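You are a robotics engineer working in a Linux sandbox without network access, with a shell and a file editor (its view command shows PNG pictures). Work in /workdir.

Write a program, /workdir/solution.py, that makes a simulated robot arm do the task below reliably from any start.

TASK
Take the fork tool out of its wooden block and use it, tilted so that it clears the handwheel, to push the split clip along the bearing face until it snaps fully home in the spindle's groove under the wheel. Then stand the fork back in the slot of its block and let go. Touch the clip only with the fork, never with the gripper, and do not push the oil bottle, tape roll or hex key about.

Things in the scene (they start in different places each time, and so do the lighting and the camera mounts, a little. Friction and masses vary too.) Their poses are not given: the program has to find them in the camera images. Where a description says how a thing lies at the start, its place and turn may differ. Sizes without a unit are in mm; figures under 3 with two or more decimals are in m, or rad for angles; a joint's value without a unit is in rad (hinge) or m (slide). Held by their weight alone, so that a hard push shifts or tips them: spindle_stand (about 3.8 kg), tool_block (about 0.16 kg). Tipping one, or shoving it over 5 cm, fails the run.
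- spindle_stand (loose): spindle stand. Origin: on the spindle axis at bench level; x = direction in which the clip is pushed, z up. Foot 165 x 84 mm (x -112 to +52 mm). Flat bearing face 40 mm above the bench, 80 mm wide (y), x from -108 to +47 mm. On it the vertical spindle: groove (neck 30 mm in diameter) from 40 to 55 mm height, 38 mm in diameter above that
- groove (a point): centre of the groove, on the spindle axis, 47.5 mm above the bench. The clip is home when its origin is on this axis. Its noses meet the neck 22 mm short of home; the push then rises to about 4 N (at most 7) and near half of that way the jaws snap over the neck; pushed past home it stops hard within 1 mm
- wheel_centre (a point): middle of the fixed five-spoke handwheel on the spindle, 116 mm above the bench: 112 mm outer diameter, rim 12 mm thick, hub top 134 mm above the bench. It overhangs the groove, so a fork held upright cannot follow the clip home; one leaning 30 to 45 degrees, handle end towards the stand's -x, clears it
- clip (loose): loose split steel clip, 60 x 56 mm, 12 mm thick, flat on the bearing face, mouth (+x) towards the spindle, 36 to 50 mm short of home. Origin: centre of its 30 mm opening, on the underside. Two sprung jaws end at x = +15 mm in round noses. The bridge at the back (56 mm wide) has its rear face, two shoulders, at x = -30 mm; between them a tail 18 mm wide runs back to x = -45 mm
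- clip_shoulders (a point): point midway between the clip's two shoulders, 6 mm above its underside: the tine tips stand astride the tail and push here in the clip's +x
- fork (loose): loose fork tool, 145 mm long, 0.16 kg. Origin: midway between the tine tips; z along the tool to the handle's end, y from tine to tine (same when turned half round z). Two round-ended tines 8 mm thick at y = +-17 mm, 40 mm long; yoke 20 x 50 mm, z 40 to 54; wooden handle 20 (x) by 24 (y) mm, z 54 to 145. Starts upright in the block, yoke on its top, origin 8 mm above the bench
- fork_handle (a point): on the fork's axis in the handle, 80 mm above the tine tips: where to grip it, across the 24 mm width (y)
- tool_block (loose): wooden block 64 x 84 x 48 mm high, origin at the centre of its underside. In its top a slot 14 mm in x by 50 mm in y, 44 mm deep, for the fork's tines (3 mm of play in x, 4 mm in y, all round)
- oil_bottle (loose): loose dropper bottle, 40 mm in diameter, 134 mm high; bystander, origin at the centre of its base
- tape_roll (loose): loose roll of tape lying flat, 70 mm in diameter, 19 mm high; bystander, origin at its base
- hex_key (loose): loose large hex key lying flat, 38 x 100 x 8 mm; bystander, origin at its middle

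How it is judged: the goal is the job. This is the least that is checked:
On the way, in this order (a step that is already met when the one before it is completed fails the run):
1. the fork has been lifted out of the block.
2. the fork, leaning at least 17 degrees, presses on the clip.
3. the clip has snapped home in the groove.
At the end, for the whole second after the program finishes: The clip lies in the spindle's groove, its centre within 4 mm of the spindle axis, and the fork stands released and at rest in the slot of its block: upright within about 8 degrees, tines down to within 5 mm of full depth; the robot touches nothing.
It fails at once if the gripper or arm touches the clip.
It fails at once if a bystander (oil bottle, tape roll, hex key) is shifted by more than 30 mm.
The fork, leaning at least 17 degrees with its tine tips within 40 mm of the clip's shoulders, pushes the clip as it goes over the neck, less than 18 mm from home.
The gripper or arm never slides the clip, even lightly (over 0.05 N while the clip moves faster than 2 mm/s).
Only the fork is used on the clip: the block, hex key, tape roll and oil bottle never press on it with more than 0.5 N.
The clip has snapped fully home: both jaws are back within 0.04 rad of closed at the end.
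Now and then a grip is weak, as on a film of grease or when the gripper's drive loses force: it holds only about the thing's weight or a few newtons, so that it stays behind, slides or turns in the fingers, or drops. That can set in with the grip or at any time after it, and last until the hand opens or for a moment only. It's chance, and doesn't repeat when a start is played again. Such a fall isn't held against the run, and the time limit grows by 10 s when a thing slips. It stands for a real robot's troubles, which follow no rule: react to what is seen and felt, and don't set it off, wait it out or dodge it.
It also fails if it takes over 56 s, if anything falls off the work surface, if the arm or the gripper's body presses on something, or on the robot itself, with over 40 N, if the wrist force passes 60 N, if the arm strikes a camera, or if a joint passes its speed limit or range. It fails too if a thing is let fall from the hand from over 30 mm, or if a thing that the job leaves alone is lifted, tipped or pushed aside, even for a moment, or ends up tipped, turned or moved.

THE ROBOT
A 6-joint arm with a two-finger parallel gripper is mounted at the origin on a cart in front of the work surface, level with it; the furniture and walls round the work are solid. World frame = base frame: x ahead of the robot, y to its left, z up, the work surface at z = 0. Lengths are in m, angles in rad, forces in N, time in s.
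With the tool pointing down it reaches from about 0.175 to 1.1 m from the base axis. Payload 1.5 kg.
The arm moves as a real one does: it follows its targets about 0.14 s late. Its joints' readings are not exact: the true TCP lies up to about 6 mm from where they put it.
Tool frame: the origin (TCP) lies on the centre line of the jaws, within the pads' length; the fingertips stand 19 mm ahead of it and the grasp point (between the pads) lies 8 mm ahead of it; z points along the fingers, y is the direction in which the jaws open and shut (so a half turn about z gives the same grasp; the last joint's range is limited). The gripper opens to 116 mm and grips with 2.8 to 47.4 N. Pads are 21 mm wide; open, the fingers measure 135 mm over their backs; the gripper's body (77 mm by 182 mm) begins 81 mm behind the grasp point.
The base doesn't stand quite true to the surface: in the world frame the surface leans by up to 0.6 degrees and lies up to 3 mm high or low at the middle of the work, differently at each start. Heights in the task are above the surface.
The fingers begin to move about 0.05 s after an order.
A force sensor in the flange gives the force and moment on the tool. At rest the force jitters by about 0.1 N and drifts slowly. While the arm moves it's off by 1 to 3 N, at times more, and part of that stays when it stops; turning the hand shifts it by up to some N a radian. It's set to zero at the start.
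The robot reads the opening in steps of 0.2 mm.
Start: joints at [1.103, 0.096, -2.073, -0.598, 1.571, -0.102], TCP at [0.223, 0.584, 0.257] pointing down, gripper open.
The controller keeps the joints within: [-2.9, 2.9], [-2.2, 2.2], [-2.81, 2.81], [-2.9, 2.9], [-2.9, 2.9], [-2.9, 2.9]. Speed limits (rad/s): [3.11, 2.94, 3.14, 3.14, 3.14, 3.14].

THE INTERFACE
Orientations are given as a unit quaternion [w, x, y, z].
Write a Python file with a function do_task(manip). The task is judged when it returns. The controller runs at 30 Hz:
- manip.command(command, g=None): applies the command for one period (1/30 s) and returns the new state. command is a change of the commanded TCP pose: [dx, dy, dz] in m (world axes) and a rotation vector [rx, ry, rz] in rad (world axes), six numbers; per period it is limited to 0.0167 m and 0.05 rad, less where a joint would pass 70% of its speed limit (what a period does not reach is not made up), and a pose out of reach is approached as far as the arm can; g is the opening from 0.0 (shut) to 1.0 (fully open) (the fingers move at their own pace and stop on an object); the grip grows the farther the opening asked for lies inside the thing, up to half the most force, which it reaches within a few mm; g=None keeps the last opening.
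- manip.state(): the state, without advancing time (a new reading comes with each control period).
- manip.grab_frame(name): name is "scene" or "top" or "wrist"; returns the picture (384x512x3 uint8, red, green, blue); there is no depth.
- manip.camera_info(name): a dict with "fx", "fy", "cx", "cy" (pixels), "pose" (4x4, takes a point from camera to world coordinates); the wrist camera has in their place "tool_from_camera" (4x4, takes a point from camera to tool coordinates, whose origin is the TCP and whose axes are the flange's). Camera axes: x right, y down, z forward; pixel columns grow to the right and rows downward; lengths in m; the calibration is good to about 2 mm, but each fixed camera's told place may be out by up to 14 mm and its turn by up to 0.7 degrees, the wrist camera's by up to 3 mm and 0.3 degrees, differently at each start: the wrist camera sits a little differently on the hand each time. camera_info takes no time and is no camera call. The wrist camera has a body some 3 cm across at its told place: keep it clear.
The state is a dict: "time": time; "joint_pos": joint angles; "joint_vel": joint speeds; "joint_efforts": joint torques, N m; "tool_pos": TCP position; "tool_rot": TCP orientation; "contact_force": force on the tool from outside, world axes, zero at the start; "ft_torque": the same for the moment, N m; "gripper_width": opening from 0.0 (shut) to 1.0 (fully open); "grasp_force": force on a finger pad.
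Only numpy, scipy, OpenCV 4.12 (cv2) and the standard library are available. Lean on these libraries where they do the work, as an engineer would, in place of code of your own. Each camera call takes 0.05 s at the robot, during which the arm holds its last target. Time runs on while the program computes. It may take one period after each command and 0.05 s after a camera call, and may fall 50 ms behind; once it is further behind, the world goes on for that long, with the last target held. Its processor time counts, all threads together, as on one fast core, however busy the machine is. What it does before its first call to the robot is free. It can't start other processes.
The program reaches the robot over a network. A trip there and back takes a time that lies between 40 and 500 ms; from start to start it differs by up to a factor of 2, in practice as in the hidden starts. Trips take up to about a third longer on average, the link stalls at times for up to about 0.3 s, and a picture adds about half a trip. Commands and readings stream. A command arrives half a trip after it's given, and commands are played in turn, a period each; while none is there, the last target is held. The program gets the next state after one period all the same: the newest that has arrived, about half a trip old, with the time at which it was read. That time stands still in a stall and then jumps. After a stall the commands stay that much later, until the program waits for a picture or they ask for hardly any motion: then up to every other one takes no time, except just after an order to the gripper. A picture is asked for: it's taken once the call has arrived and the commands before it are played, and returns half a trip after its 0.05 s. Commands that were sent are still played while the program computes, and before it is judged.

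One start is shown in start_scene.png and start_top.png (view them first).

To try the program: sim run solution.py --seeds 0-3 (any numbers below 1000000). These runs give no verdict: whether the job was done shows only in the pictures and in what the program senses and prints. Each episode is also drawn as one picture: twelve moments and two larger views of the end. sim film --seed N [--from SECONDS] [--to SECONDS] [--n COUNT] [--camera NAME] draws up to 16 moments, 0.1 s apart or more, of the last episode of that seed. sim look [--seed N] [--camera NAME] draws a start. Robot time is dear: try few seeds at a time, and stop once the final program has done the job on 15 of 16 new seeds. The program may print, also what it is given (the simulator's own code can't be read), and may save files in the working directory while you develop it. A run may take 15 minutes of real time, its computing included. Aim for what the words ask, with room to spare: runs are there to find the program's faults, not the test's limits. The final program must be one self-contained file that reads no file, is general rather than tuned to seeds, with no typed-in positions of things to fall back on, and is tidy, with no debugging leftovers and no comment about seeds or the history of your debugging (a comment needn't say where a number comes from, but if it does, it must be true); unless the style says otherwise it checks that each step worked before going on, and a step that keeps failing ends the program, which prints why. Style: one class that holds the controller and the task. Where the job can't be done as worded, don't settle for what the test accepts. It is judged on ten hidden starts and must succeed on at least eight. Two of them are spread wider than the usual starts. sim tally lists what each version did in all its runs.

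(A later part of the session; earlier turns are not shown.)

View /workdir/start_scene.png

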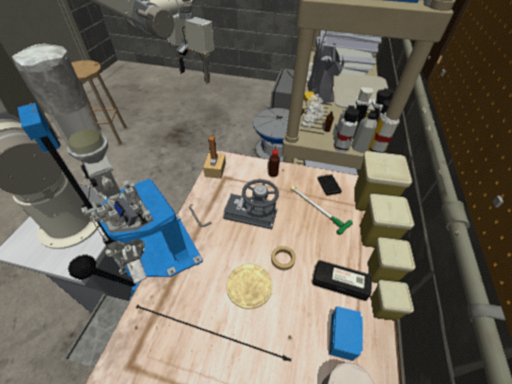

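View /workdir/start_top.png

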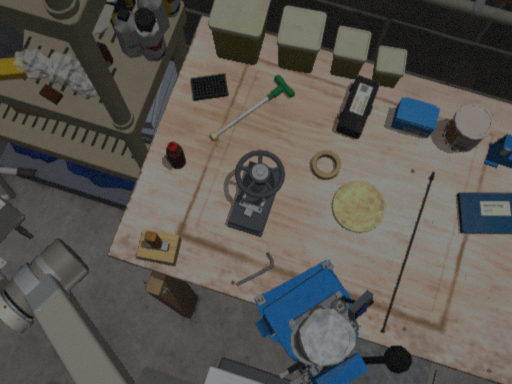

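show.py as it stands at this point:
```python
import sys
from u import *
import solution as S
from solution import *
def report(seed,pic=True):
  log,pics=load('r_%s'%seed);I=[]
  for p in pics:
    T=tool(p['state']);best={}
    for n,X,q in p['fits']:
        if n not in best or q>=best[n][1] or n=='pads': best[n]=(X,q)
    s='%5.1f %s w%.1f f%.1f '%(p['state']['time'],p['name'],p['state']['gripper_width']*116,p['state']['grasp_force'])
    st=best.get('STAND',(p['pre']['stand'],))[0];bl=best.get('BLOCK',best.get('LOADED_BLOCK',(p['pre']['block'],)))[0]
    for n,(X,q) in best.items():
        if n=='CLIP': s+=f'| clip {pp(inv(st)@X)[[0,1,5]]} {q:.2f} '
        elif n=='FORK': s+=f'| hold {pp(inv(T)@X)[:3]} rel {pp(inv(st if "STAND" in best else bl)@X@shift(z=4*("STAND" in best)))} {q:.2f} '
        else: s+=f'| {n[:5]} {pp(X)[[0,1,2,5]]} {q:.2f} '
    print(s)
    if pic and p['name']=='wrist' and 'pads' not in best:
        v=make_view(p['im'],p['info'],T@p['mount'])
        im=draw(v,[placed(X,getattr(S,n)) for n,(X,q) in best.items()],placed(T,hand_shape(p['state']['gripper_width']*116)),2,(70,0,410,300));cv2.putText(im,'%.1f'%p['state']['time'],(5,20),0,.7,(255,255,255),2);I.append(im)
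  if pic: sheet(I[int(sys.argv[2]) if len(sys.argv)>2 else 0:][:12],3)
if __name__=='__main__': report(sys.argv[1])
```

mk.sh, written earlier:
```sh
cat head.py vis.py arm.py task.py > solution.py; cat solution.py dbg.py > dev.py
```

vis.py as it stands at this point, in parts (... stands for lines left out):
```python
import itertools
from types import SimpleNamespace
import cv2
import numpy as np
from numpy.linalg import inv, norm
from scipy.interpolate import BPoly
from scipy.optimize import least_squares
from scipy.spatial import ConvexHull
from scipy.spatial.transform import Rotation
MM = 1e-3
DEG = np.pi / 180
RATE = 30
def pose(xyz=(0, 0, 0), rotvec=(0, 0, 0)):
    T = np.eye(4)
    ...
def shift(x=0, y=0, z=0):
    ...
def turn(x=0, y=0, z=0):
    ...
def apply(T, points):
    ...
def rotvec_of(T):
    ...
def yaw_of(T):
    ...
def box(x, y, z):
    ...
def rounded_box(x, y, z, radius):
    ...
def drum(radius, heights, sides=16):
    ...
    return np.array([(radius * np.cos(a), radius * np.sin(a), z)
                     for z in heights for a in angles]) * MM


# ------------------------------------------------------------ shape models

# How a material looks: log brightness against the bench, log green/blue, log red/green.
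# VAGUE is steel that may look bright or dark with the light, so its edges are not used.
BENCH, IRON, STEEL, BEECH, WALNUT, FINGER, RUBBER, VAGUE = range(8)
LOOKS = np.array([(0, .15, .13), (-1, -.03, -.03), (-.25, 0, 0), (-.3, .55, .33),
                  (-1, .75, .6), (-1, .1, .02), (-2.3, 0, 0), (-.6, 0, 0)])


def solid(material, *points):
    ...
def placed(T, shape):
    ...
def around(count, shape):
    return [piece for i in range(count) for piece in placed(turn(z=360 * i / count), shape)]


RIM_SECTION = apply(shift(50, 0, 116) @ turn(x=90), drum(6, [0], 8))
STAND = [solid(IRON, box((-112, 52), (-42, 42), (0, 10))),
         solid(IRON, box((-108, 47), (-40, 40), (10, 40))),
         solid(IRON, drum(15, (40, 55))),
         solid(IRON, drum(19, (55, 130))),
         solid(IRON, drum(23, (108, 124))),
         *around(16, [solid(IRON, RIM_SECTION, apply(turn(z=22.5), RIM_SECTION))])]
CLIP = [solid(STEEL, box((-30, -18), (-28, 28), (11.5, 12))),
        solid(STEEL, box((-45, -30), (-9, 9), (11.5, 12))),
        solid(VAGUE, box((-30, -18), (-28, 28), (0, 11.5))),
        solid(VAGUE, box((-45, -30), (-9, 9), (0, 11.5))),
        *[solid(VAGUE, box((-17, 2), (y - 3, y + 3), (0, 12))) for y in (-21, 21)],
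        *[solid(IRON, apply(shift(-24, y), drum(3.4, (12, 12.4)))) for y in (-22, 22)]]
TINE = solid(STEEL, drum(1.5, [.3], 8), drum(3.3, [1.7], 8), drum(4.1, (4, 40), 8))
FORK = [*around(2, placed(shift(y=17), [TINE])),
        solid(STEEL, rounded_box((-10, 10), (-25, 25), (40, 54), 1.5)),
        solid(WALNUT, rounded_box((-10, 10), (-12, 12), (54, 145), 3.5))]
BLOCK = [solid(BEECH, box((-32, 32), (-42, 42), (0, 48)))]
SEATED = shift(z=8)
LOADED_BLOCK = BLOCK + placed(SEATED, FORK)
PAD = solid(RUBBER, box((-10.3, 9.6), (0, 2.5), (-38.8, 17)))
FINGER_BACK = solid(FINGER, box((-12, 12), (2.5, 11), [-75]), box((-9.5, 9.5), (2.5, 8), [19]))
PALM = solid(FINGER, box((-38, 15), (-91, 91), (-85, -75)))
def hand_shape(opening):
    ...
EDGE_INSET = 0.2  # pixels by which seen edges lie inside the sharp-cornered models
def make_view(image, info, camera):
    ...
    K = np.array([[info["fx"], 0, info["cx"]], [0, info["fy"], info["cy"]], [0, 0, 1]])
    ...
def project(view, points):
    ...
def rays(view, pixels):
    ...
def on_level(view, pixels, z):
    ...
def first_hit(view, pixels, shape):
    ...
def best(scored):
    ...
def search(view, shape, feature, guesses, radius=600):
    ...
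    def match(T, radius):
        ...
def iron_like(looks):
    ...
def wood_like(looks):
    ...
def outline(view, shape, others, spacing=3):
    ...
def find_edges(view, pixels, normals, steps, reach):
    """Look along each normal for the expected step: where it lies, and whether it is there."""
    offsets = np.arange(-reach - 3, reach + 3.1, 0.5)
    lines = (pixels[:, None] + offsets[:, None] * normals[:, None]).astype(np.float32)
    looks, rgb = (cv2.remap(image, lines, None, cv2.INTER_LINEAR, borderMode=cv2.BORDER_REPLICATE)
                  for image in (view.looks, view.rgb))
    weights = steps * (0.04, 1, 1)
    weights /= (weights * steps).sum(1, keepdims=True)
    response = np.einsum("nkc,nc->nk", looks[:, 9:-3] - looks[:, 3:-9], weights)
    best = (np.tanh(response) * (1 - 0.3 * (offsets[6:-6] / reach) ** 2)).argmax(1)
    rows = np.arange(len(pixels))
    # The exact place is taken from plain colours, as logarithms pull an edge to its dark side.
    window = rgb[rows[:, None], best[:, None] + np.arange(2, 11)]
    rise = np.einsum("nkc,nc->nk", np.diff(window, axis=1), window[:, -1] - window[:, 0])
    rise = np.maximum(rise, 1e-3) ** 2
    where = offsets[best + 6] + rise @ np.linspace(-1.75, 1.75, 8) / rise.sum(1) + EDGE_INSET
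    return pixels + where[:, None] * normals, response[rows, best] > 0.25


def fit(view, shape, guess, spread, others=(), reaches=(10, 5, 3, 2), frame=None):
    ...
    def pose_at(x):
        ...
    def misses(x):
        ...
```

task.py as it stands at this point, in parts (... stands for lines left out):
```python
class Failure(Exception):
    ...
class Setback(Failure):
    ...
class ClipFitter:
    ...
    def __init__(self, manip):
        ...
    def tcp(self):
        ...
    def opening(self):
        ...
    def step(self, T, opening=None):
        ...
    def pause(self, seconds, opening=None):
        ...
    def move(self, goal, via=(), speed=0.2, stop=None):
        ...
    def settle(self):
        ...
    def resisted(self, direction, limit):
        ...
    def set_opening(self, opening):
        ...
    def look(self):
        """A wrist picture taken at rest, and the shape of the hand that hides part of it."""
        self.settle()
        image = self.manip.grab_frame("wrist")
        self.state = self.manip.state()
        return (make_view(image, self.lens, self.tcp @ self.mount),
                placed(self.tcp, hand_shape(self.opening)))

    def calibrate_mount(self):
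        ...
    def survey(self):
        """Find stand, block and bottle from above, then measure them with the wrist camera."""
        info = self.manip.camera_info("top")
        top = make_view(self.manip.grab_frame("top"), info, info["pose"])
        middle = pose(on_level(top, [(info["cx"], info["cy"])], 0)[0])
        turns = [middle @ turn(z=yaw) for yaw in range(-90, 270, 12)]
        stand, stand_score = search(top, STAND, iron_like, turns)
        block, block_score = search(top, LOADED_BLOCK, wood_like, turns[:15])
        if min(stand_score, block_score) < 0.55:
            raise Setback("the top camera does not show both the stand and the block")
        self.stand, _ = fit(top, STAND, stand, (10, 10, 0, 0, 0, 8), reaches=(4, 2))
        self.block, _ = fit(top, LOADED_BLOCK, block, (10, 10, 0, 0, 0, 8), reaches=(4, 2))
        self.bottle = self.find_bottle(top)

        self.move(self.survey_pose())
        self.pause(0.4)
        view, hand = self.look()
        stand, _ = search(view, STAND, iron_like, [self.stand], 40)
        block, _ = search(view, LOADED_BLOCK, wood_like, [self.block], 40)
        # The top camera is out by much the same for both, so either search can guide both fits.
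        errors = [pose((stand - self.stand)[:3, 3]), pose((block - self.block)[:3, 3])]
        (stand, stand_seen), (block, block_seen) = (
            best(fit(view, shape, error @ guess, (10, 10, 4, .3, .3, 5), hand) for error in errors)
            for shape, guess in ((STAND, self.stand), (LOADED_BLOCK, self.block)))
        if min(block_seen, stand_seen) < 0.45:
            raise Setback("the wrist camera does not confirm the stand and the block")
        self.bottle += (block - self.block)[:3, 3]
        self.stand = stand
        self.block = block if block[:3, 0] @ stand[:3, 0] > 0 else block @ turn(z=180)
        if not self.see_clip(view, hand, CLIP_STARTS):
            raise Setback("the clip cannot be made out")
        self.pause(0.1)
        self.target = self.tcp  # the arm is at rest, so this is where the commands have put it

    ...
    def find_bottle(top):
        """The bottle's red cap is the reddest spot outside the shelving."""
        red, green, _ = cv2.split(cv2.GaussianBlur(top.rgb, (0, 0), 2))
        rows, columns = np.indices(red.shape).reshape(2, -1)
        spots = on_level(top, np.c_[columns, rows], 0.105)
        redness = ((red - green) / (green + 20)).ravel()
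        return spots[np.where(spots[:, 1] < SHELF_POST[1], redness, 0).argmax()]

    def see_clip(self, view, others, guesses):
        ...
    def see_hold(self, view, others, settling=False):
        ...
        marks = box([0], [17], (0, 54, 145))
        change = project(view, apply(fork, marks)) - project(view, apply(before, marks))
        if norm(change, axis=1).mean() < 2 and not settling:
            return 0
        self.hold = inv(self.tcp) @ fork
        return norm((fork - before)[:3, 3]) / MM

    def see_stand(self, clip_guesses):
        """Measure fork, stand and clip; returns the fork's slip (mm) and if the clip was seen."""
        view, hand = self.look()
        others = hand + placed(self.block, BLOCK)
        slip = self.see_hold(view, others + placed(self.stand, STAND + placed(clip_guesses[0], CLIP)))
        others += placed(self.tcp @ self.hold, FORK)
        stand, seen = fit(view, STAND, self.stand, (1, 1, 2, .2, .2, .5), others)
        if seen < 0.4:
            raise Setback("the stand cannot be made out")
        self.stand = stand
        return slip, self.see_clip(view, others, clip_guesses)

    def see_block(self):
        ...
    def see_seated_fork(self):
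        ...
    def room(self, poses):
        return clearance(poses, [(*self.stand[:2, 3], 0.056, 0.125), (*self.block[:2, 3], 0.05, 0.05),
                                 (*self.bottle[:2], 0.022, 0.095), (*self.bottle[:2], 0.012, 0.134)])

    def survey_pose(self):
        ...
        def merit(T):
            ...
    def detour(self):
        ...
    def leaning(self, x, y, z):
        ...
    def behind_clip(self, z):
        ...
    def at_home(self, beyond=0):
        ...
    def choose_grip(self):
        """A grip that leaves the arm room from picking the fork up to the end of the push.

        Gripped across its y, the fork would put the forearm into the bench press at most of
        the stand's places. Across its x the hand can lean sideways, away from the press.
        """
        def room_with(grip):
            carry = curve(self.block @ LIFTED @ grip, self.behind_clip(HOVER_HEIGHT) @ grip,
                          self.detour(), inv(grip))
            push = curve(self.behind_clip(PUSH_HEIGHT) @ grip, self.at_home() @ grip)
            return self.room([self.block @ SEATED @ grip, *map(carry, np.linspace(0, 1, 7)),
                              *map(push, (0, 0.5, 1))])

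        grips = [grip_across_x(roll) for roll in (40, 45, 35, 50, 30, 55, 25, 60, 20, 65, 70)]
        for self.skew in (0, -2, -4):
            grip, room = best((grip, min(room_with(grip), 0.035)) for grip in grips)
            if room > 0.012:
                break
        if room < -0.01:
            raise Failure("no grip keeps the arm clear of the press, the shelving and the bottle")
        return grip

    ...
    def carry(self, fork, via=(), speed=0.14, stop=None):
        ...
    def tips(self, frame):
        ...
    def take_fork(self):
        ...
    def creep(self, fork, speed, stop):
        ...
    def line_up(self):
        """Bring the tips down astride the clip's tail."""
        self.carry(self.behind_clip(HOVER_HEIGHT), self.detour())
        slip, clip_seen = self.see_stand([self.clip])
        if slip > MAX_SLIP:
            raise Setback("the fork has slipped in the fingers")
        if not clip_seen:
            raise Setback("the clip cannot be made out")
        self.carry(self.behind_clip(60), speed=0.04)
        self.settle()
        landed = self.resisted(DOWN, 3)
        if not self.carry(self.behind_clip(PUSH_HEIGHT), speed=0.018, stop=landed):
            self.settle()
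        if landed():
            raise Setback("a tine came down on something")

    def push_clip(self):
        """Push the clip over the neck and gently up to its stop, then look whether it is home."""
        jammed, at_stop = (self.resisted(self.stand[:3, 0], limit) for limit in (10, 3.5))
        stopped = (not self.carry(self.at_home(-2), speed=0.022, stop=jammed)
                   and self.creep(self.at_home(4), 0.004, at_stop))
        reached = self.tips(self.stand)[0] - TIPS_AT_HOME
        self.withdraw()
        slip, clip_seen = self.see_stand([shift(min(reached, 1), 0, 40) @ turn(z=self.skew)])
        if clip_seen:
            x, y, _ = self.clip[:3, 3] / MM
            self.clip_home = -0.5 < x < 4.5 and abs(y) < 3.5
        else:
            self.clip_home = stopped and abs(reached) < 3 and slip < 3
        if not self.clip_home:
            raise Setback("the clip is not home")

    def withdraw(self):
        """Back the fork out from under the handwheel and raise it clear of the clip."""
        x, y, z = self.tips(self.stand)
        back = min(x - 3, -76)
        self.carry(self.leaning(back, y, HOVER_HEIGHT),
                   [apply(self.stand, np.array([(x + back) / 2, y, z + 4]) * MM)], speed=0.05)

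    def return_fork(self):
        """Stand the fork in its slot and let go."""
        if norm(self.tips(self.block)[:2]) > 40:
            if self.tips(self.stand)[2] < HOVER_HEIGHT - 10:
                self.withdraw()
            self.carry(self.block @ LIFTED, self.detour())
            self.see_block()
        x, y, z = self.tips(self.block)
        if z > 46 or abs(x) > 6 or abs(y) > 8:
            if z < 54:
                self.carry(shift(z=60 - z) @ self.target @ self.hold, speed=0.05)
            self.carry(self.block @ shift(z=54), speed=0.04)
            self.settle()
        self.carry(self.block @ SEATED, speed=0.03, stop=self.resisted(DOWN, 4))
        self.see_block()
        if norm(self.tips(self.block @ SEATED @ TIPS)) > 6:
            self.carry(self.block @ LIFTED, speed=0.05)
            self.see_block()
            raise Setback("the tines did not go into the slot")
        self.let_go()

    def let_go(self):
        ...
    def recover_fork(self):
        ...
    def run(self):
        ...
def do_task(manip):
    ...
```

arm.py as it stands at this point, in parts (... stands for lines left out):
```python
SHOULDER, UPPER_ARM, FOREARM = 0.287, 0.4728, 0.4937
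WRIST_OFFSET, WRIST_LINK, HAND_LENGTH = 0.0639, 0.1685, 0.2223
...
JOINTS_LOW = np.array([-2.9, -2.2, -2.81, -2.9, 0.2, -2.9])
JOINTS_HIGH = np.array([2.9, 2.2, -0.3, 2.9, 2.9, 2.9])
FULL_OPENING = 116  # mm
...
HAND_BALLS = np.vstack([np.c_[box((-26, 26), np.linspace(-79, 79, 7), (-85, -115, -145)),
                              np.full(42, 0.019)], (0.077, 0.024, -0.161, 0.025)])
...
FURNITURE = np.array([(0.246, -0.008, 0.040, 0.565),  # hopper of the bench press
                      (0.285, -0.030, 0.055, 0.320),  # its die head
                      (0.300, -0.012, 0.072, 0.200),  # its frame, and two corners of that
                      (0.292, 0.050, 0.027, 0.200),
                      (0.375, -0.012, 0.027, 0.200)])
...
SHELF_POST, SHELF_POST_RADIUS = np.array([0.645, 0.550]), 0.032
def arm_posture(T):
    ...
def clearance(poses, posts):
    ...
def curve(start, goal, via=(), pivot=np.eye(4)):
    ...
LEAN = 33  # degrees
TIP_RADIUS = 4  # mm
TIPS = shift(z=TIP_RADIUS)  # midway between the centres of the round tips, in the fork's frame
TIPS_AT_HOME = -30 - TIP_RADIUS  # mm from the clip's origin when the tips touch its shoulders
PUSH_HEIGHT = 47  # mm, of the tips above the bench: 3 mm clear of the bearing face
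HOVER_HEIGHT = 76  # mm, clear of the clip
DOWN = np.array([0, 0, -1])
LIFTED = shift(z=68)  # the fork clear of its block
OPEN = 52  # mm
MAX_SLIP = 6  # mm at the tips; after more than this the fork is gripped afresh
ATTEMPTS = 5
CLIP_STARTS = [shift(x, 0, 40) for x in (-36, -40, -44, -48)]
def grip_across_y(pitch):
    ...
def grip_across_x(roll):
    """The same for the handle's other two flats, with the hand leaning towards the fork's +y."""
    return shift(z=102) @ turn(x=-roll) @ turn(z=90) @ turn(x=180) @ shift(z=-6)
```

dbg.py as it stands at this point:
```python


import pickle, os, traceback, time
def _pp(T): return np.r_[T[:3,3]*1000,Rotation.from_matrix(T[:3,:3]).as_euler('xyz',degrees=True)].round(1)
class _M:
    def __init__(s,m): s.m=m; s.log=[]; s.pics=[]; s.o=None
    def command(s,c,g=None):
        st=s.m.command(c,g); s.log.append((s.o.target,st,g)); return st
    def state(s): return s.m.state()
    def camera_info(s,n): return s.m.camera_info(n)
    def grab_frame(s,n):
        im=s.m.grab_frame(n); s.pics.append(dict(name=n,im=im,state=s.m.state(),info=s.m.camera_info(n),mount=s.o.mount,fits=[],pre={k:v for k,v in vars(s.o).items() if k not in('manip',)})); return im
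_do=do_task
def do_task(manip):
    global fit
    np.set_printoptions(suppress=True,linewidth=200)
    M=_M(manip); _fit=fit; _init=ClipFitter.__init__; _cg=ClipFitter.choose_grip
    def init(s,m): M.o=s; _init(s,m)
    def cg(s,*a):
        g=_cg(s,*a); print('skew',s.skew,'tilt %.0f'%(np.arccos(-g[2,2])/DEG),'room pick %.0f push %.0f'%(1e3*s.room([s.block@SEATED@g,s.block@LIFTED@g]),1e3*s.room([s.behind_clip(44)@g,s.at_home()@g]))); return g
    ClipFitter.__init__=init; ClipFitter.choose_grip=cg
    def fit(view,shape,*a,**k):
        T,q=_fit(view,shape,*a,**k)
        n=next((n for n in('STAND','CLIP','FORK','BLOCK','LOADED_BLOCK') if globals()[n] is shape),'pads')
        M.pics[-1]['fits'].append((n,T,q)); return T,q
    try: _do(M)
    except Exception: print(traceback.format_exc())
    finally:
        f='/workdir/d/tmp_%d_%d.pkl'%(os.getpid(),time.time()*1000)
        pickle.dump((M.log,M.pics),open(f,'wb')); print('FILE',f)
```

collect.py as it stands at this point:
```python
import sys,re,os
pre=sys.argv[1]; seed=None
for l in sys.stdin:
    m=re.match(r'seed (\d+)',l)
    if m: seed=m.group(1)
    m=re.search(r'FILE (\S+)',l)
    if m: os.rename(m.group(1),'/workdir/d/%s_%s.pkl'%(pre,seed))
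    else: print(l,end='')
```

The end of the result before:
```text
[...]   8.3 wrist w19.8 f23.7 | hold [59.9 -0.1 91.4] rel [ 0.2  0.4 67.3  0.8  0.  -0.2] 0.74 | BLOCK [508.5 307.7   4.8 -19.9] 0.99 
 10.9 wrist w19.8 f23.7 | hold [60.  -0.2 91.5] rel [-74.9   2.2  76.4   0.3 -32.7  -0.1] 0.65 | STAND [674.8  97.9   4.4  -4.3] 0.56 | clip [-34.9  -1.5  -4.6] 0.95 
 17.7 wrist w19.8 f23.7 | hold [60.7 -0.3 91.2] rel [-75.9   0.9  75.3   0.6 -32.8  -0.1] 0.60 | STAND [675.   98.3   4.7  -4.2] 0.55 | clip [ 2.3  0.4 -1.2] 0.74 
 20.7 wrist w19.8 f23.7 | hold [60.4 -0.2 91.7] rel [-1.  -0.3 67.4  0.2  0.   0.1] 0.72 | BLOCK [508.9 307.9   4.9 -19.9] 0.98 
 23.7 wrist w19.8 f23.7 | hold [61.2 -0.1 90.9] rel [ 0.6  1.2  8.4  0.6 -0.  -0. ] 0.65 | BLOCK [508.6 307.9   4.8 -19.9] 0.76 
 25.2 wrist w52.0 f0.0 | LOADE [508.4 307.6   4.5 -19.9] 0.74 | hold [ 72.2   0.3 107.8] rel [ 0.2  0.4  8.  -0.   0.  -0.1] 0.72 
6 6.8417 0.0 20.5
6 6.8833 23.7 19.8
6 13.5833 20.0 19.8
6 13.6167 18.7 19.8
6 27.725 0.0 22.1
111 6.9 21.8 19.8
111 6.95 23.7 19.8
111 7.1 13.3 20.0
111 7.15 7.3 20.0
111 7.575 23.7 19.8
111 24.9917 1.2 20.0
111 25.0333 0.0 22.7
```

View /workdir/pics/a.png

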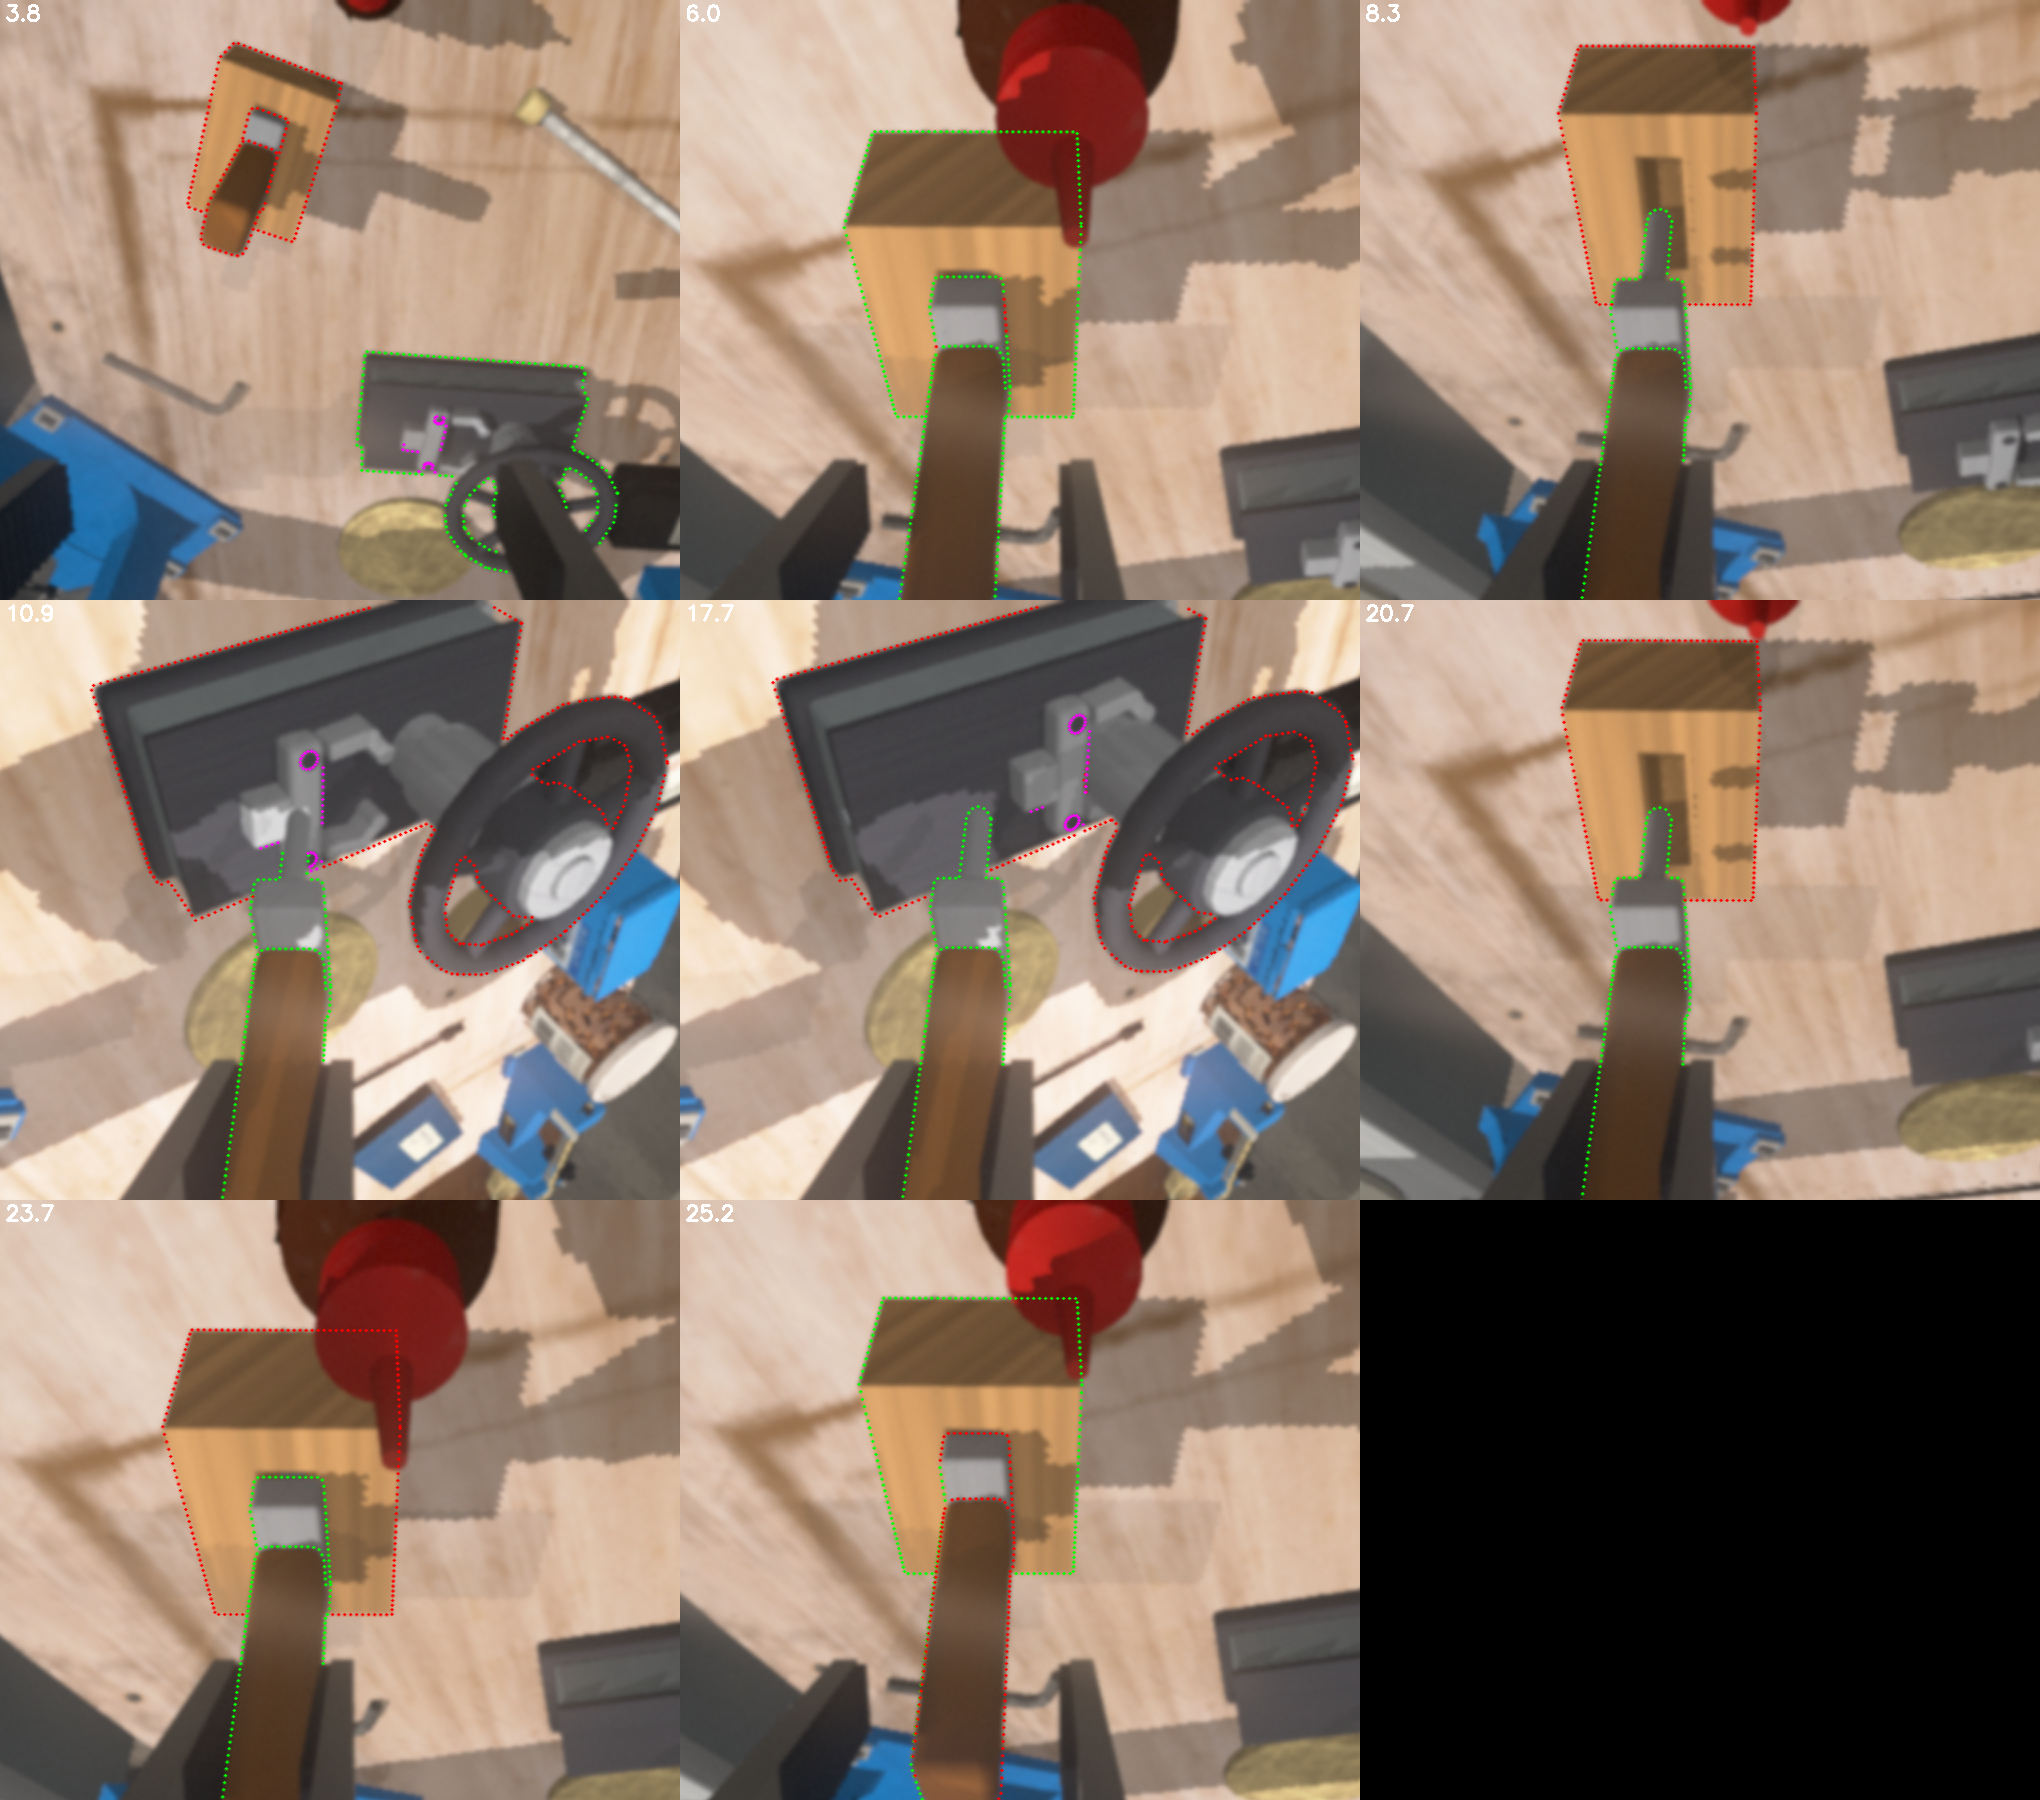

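```bash
cd /workdir; python3 - <<'E'
s=open('vis.py').read()
s=s.replace("response[rows, best] > 0.25","response[rows, best] > 0.16")
s=s.replace("""         solid(IRON, drum(19, (55, 130))),
         solid(IRON, drum(23, (108, 124))),
""","""         solid(IRON, drum(19, (55, 106))),
         solid(VAGUE, drum(24, (106, 126)), drum(19, [132])),
""")
s=s.replace("SEATED =","BOTTLE = [solid(VAGUE, drum(24, (0, 90)), drum(8, [134]))]\nSEATED =")
s=s.replace("# VAGUE is steel that may look bright or dark with the light, so its edges are not used.","# VAGUE pieces only hide things: their looks or shape are too uncertain to use their edges.")
open('vis.py','w').write(s)
s=open('task.py').read()
s=s.replace('''"""A wrist picture taken at rest, and the shape of the hand that hides part of it."""''','''"""A wrist picture taken at rest, and the shapes of hand and bottle, which hide part of it."""''')
s=s.replace("placed(self.tcp, hand_shape(self.opening)))","placed(self.tcp, hand_shape(self.opening)) + placed(self.bottle, BOTTLE))")
s=s.replace("        self.bottle += (block - self.block)[:3, 3]\n","        self.bottle[:3, 3] += (block - self.block)[:3, 3]\n").replace("self.bottle[:2]","self.bottle[:2, 3]")
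s=s.replace("        return spots[np.where(spots[:, 1] < SHELF_POST[1], redness, 0).argmax()]","        return pose(spots[np.where(spots[:, 1] < SHELF_POST[1], redness, 0).argmax()] * (1, 1, 0))")
s=s.replace('''        slip = self.see_hold(view, others + placed(self.stand, STAND + placed(clip_guesses[0], CLIP)))
''','''        clip = placed(self.stand @ clip_guess, CLIP)
        slip = self.see_hold(view, others + placed(self.stand, STAND) + clip)
''').replace("(1, 1, 2, .2, .2, .5), others)\n        if seen < 0.4:","(.7, .7, 2, .2, .2, .4), others + clip)\n        if seen < 0.3:")
s=s.replace("see_stand(self, clip_guesses)","see_stand(self, clip_guess)").replace("others, clip_guesses)","others, [clip_guess])").replace("see_stand([self.clip])","see_stand(self.clip)").replace("see_stand([shift(min(reached, 1), 0, 40) @ turn(z=self.skew)])","see_stand(shift(min(reached, 1), 0, 40) @ turn(z=self.skew))")
s=s.replace('''        grips = [grip_across_x(roll) for roll in (40, 45, 35, 50, 30, 55, 25, 60, 20, 65, 70)]
        for self.skew in (0, -2, -4):
            grip, room = best((grip, min(room_with(grip), 0.035)) for grip in grips)
''','''        def merit(roll):  # beyond 55 degrees the clip gets near the edge of the wrist picture
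            return min(room_with(grip_across_x(roll)), 0.035) - 1.2 * MM * max(roll - 55, 0)

        for self.skew in (0, -2, -4):
            grip = grip_across_x(max((40, 45, 35, 50, 30, 55, 25, 60, 20, 65, 70), key=merit))
            room = room_with(grip)
''')
s=s.replace('''        slip, clip_seen = self.see_stand(self.clip)
        if slip > MAX_SLIP:
            raise Setback("the fork has slipped in the fingers")
        if not clip_seen:
            raise Setback("the clip cannot be made out")
''','''        slip, _ = self.see_stand(self.clip)
        if slip > MAX_SLIP:
            raise Setback("the fork has slipped in the fingers")
''')
s=s.replace('''    def return_fork(self):
        """Stand the fork in its slot and let go."""
        if norm(self.tips(self.block)[:2]) > 40:
            if self.tips(self.stand)[2] < HOVER_HEIGHT - 10:
                self.withdraw()
''','''    def regrip_on_stand(self):
        """Take a new grip on a fork that has slid out until its tips rest on the stand."""
        slide = inv(self.hold)[2, 3] / MM - GRIP_HEIGHT
        fork = self.target @ self.hold
        holds_again = self.creep(fork @ shift(z=-slide), 0.012, self.resisted(-fork[:3, 2], 5))
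        if not holds_again:
            self.hold = self.hold @ shift(z=slide)
            self.set_opening(27)  # the handle stays leaning on the lower finger
            self.set_opening(0)
        self.withdraw()
        self.see_stand(self.clip)

    def return_fork(self):
        """Stand the fork in its slot and let go."""
        if norm(self.tips(self.block)[:2]) > 40:
            _, y, z = self.tips(self.stand)
            if abs(y) < 40 and z < 62:
                if inv(self.hold)[2, 3] / MM > GRIP_HEIGHT + 12:
                    self.regrip_on_stand()
                else:
                    self.withdraw()
''')
open('task.py','w').write(s)
s=open('arm.py').read()
s=s.replace("shift(z=102)","shift(z=GRIP_HEIGHT)").replace("OPEN = 52","GRIP_HEIGHT = 102  # mm above the tips, which keeps the fingers clear of the handwheel\nOPEN = 52");open('arm.py','w').write(s)
s=open('dbg.py').read()
s=s.replace('''        st=s.m.command(c,g);''','''        if FAULT:
            import sys
            f=sys._getframe();names=[]
            while f: names.append(f.f_code.co_name);f=f.f_back
            t=s.m.state()['time']
            if s.t0 is None and FAULT[0] in names: s.t0=t+FAULT[1]
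            if s.t0 is not None and t>s.t0 and not s.over:
                if g is not None and g>0: s.over=True
                elif t>s.t0+FAULT[2]: s.over=True; g=0.
                else:
                    g=20.4/116
        st=s.m.command(c,g);''').replace("s.o=None","s.o=None; s.t0=None; s.over=False").replace("import pickle,","FAULT=None\nimport pickle,")
open('dbg.py','w').write(s)
E
sh mk.sh; cat > fault.sh <<'E'
(cat dev.py; echo "FAULT=$2") > fault.py; sim run fault.py --seeds $1 | python3 collect.py r | grep -v '^. run'
E
sh fault.sh 20 "('push_clip',0.3,99)"; sh fault.sh 21 "('line_up',0.9,0.5)"; sh fault.sh 22 "('carry',0.0,1.8)";  sh fault.sh 23 "('return_fork',0.6,0.5)"; sh fault.sh 24 "('see_stand',0.1,0.4)"; python3 show.py 24; python3 show.py 20
```

View /workdir/pics/a.png

```text
seed 20: ran (36.66 s, 1.63 s of it while the program computed)
  peaks (forces smoothed over 0.04 s; joint_speed as a share of its limit): {'wrist_N': 7.38, 'joint_speed': 0.32}
  printed:
    skew 0 tilt 35 room pick 19 push 14
    At 28.6 s: the tines did not go into the slot.
    At 30.5 s: the fork cannot be made out in the fingers.
    At 33.4 s: the fork cannot be made out in the fingers.
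    At 34.4 s: the fork cannot be made out in the fingers.
    At 35.1 s: the fork cannot be made out in the fingers.
    Stopped: 5 attempts went wrong.
seed 20 drawn, picture: /workdir/pics/film_33_20.png
seed 21: ran (39.54 s, 0.9 s of it while the program computed)
  peaks (forces smoothed over 0.04 s; joint_speed as a share of its limit): {'wrist_N': 6.0, 'joint_speed': 0.23}
  printed:
    skew 0 tilt 40 room pick 58 push 76
    At 10.4 s: the fork has slipped in the fingers.
    skew 0 tilt 40 room pick 57 push 77
    Done: the clip is home and the fork stands in its block.
seed 21 drawn, picture: /workdir/pics/film_34_21.png
seed 22: ran (34.59 s, 0.84 s of it while the program computed)
  peaks (forces smoothed over 0.04 s; joint_speed as a share of its limit): {'wrist_N': 6.25, 'joint_speed': 0.28}
  printed:
    skew 0 tilt 30 room pick 38 push 40
    At 8.8 s: the fork has slipped in the fingers.
    At 9.2 s: the fork has left the fingers.
    skew 0 tilt 30 room pick 37 push 40
    Done: the clip is home and the fork stands in its block.
seed 22 drawn, picture: /workdir/pics/film_35_22.png
seed 23: ran (27.22 s, 0.69 s of it while the program computed)
  peaks (forces smoothed over 0.04 s; joint_speed as a share of its limit): {'wrist_N': 6.53, 'joint_speed': 0.22}
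  printed:
    skew 0 tilt 20 room pick 31 push 92
    Done: the clip is home and the fork stands in its block.
seed 23 drawn, picture: /workdir/pics/film_36_23.png
seed 24: ran (43.55 s, 0.53 s of it while the program computed)
  peaks (forces smoothed over 0.04 s; joint_speed as a share of its limit): {'wrist_N': 28.54, 'joint_speed': 0.26}
  printed:
    skew 0 tilt 35 room pick 26 push 30
    At 26.0 s: the tines did not go into the slot.
    At 30.1 s: the tines did not go into the slot.
    At 34.1 s: the tines did not go into the slot.
    At 38.1 s: the tines did not go into the slot.
    At 42.2 s: the tines did not go into the slot.
    Stopped: 5 attempts went wrong.
seed 24 drawn, picture: /workdir/pics/film_37_24.png
  0.1 wrist w115.9 f0.0 | pads [-0.   0.  -0.1  0. ] 0.97 
  0.4 top w115.9 f0.0 | STAND [605.2 143.    0.   -3.2] 0.94 | LOADE [500.6 401.7  -0.   -3.9] 1.00 
  3.6 wrist w115.9 f0.0 | STAND [622.3 126.    6.1  -3.1] 0.93 | LOADE [517.8 385.2   9.9  -4. ] 0.94 | clip [-40.    1.1  -3.7] 0.89 
  6.1 wrist w52.0 f0.0 | LOADE [516.7 385.6   6.8  -4.1] 0.96 | hold [60.1 -1.2 92.6] rel [-0.1 -0.5  8.  -0.   0.  -1. ] 0.94 
  8.6 wrist w19.8 f23.7 | hold [61.  -0.9 91.6] rel [ 0.5  0.8 67.3  1.4  0.3 -0.8] 1.00 | BLOCK [516.6 386.    7.   -3.8] 0.99 
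 11.3 wrist w20.3 f0.9 | hold [61.3 -2.4 92.3] rel [-80.2   6.1  76.4   0.3 -32.1  -0.1] 0.87 | STAND [621.8 124.7   4.7  -2.7] 0.70 | clip [-40.6   0.6  -6.3] 0.94 
 19.2 wrist w19.8 f23.7 | hold [61.5 -0.6 92.5] rel [-75.5  -0.3  74.7  -0.1 -33.    0.1] 0.83 | STAND [621.9 125.    4.9  -2.6] 0.70 | clip [ 2.2  0.6 -0.1] 0.70 
 22.4 wrist w19.8 f23.7 | hold [61.9 -0.5 91.6] rel [-0.4  0.8 67.   0.3 -0.1  0.4] 1.00 | BLOCK [516.8 386.1   7.1  -3.9] 0.99 
 24.9 wrist w19.8 f23.7 | hold [62.1 -0.4 91.5] rel [ 3.1  1.6 45.   0.3 -0.3 -0.2] 0.96 | BLOCK [516.6 386.    7.2  -4. ] 0.99 
 26.0 wrist w19.8 f23.7 | hold [61.9 -0.5 92.1] rel [ 0.4 -1.3 67.  -0.   0.1 -0.1] 1.00 | BLOCK [516.5 386.1   7.3  -3.9] 0.98 
 29.1 wrist w19.8 f23.7 | hold [61.9 -0.5 92.1] rel [ 1.3  0.3 50.7 -0.  -0.1 -0.2] 0.99 | BLOCK [516.6 386.1   7.3  -3.9] 1.00 
 30.1 wrist w19.8 f23.7 | hold [61.9 -0.5 92.3] rel [-0.3 -0.3 67.9  0.1 -0.1  0.1] 0.99 | BLOCK [516.7 386.3   7.4  -3.9] 0.99 
 33.2 wrist w19.8 f23.7 | hold [61.9 -0.4 92. ] rel [ 2.2  1.6 56.2  0.1 -0.3 -0.2] 0.99 | BLOCK [516.6 386.3   7.4  -3.9] 1.00 
 34.1 wrist w19.8 f23.7 | hold [61.9 -0.5 92.4] rel [-0.5 -0.3 68.  -0.  -0.   0.1] 1.00 | BLOCK [516.5 386.2   7.4  -3.9] 0.99 
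 37.2 wrist w19.8 f23.7 | hold [61.9 -0.4 92.1] rel [ 1.8  1.7 56.5  0.1 -0.3 -0.2] 0.99 | BLOCK [516.6 386.3   7.4  -3.9] 1.00 
 38.1 wrist w19.8 f23.7 | hold [62.  -0.5 92.3] rel [-0.6 -0.2 68.1 -0.   0.   0. ] 1.00 | BLOCK [516.4 386.1   7.3  -3.9] 0.99 
 41.2 wrist w19.8 f23.7 | hold [62.  -0.4 92. ] rel [ 1.3  1.5 55.   0.1 -0.3 -0.2] 1.00 | BLOCK [516.6 386.2   7.3  -3.9] 1.00 
 42.2 wrist w19.8 f23.7 | hold [61.9 -0.5 92.4] rel [-0.7 -0.4 68.3 -0.   0.   0. ] 0.99 | BLOCK [516.5 386.2   7.3  -3.9] 0.99 
  0.1 wrist w115.9 f0.0 | pads [-0.   0.  -0.1  0. ] 0.96 
  0.3 top w115.9 f0.0 | STAND [633.5 105.3  -0.   -2.2] 0.84 | LOADE [500.9 291.7  -0.  -10.1] 1.00 
  3.8 wrist w115.9 f0.0 | STAND [638.  113.6   6.3  -2.4] 0.94 | LOADE [507.4 301.4   2.5 -10.4] 0.94 | clip [-42.8  -2.2   5.8] 0.90 
  6.0 wrist w52.0 f0.0 | LOADE [507.8 303.5   4.1 -10.6] 0.97 | hold [59.4 -0.3 87.7] rel [-0.  -0.2  8.   0.   0.  -0.4] 0.96 
  8.7 wrist w19.8 f23.7 | hold [59.7 -0.3 86.9] rel [ 0.5  0.4 67.5  0.6  0.1 -0.1] 0.99 | BLOCK [507.8 303.3   4.3 -10.5] 1.00 
 11.1 wrist w19.8 f23.7 | hold [59.4 -0.4 88.2] rel [-81.4  -7.1  76.7   0.1 -32.7  -0.6] 0.94 | STAND [637.8 114.2   5.7  -1.9] 0.72 | clip [-42.7  -1.9   5.9] 0.86 
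 18.8 wrist w20.5 f1.1 | hold [61.  -2.3 88.7] rel [-76.3  -0.5  72.7   0.3 -31.9   0.2] 0.75 | STAND [637.9 114.2   6.   -1.9] 0.68 | clip [2.3 0.3 0.1] 0.83 
 21.3 wrist w20.3 f0.3 | hold [ 67.6  -3.3 141.3] rel [ -0.2 -27.1  21.7 -12.5   0.3   0.7] 0.57 | BLOCK [507.9 304.5   4.4 -10.9] 0.99 
 25.4 wrist w20.3 f0.0 | hold [ -4.6  -4.1 230.9] rel [  -0.2 -102.   -45.1  -24.5    0.1   -0.6] 0.47 | BLOCK [507.7 304.4   4.4 -10.9] 0.91 
 28.6 wrist w20.3 f0.0 | hold [-55.3  -1.3 291.4] rel [  1.7 -56.5   3.3  -9.4  -0.2  -0.2] 0.48 | BLOCK [507.9 303.6   4.4 -10.7] 0.95 
 30.5 wrist w20.3 f0.0 | hold [-109.9   -1.2  266.2] rel [ -0.6 -57.5  85.9 -11.7   0.1  -0.1] 0.30 
 33.4 wrist w20.3 f0.0 | hold [-101.9   -1.3  277.8] rel [ -0.4 -48.   15.5  -9.3   0.1  -0.1] 0.42 
 34.4 wrist w20.3 f0.0 | hold [-101.6   -1.3  276.7] rel [ -0.4 -47.9  16.7  -9.3   0.1  -0.1] 0.40 
 35.1 wrist w20.3 f0.0 | hold [-102.    -1.5  277.3] rel [ -1.  -48.5  15.4  -9.3   0.2  -0.1] 0.40
```

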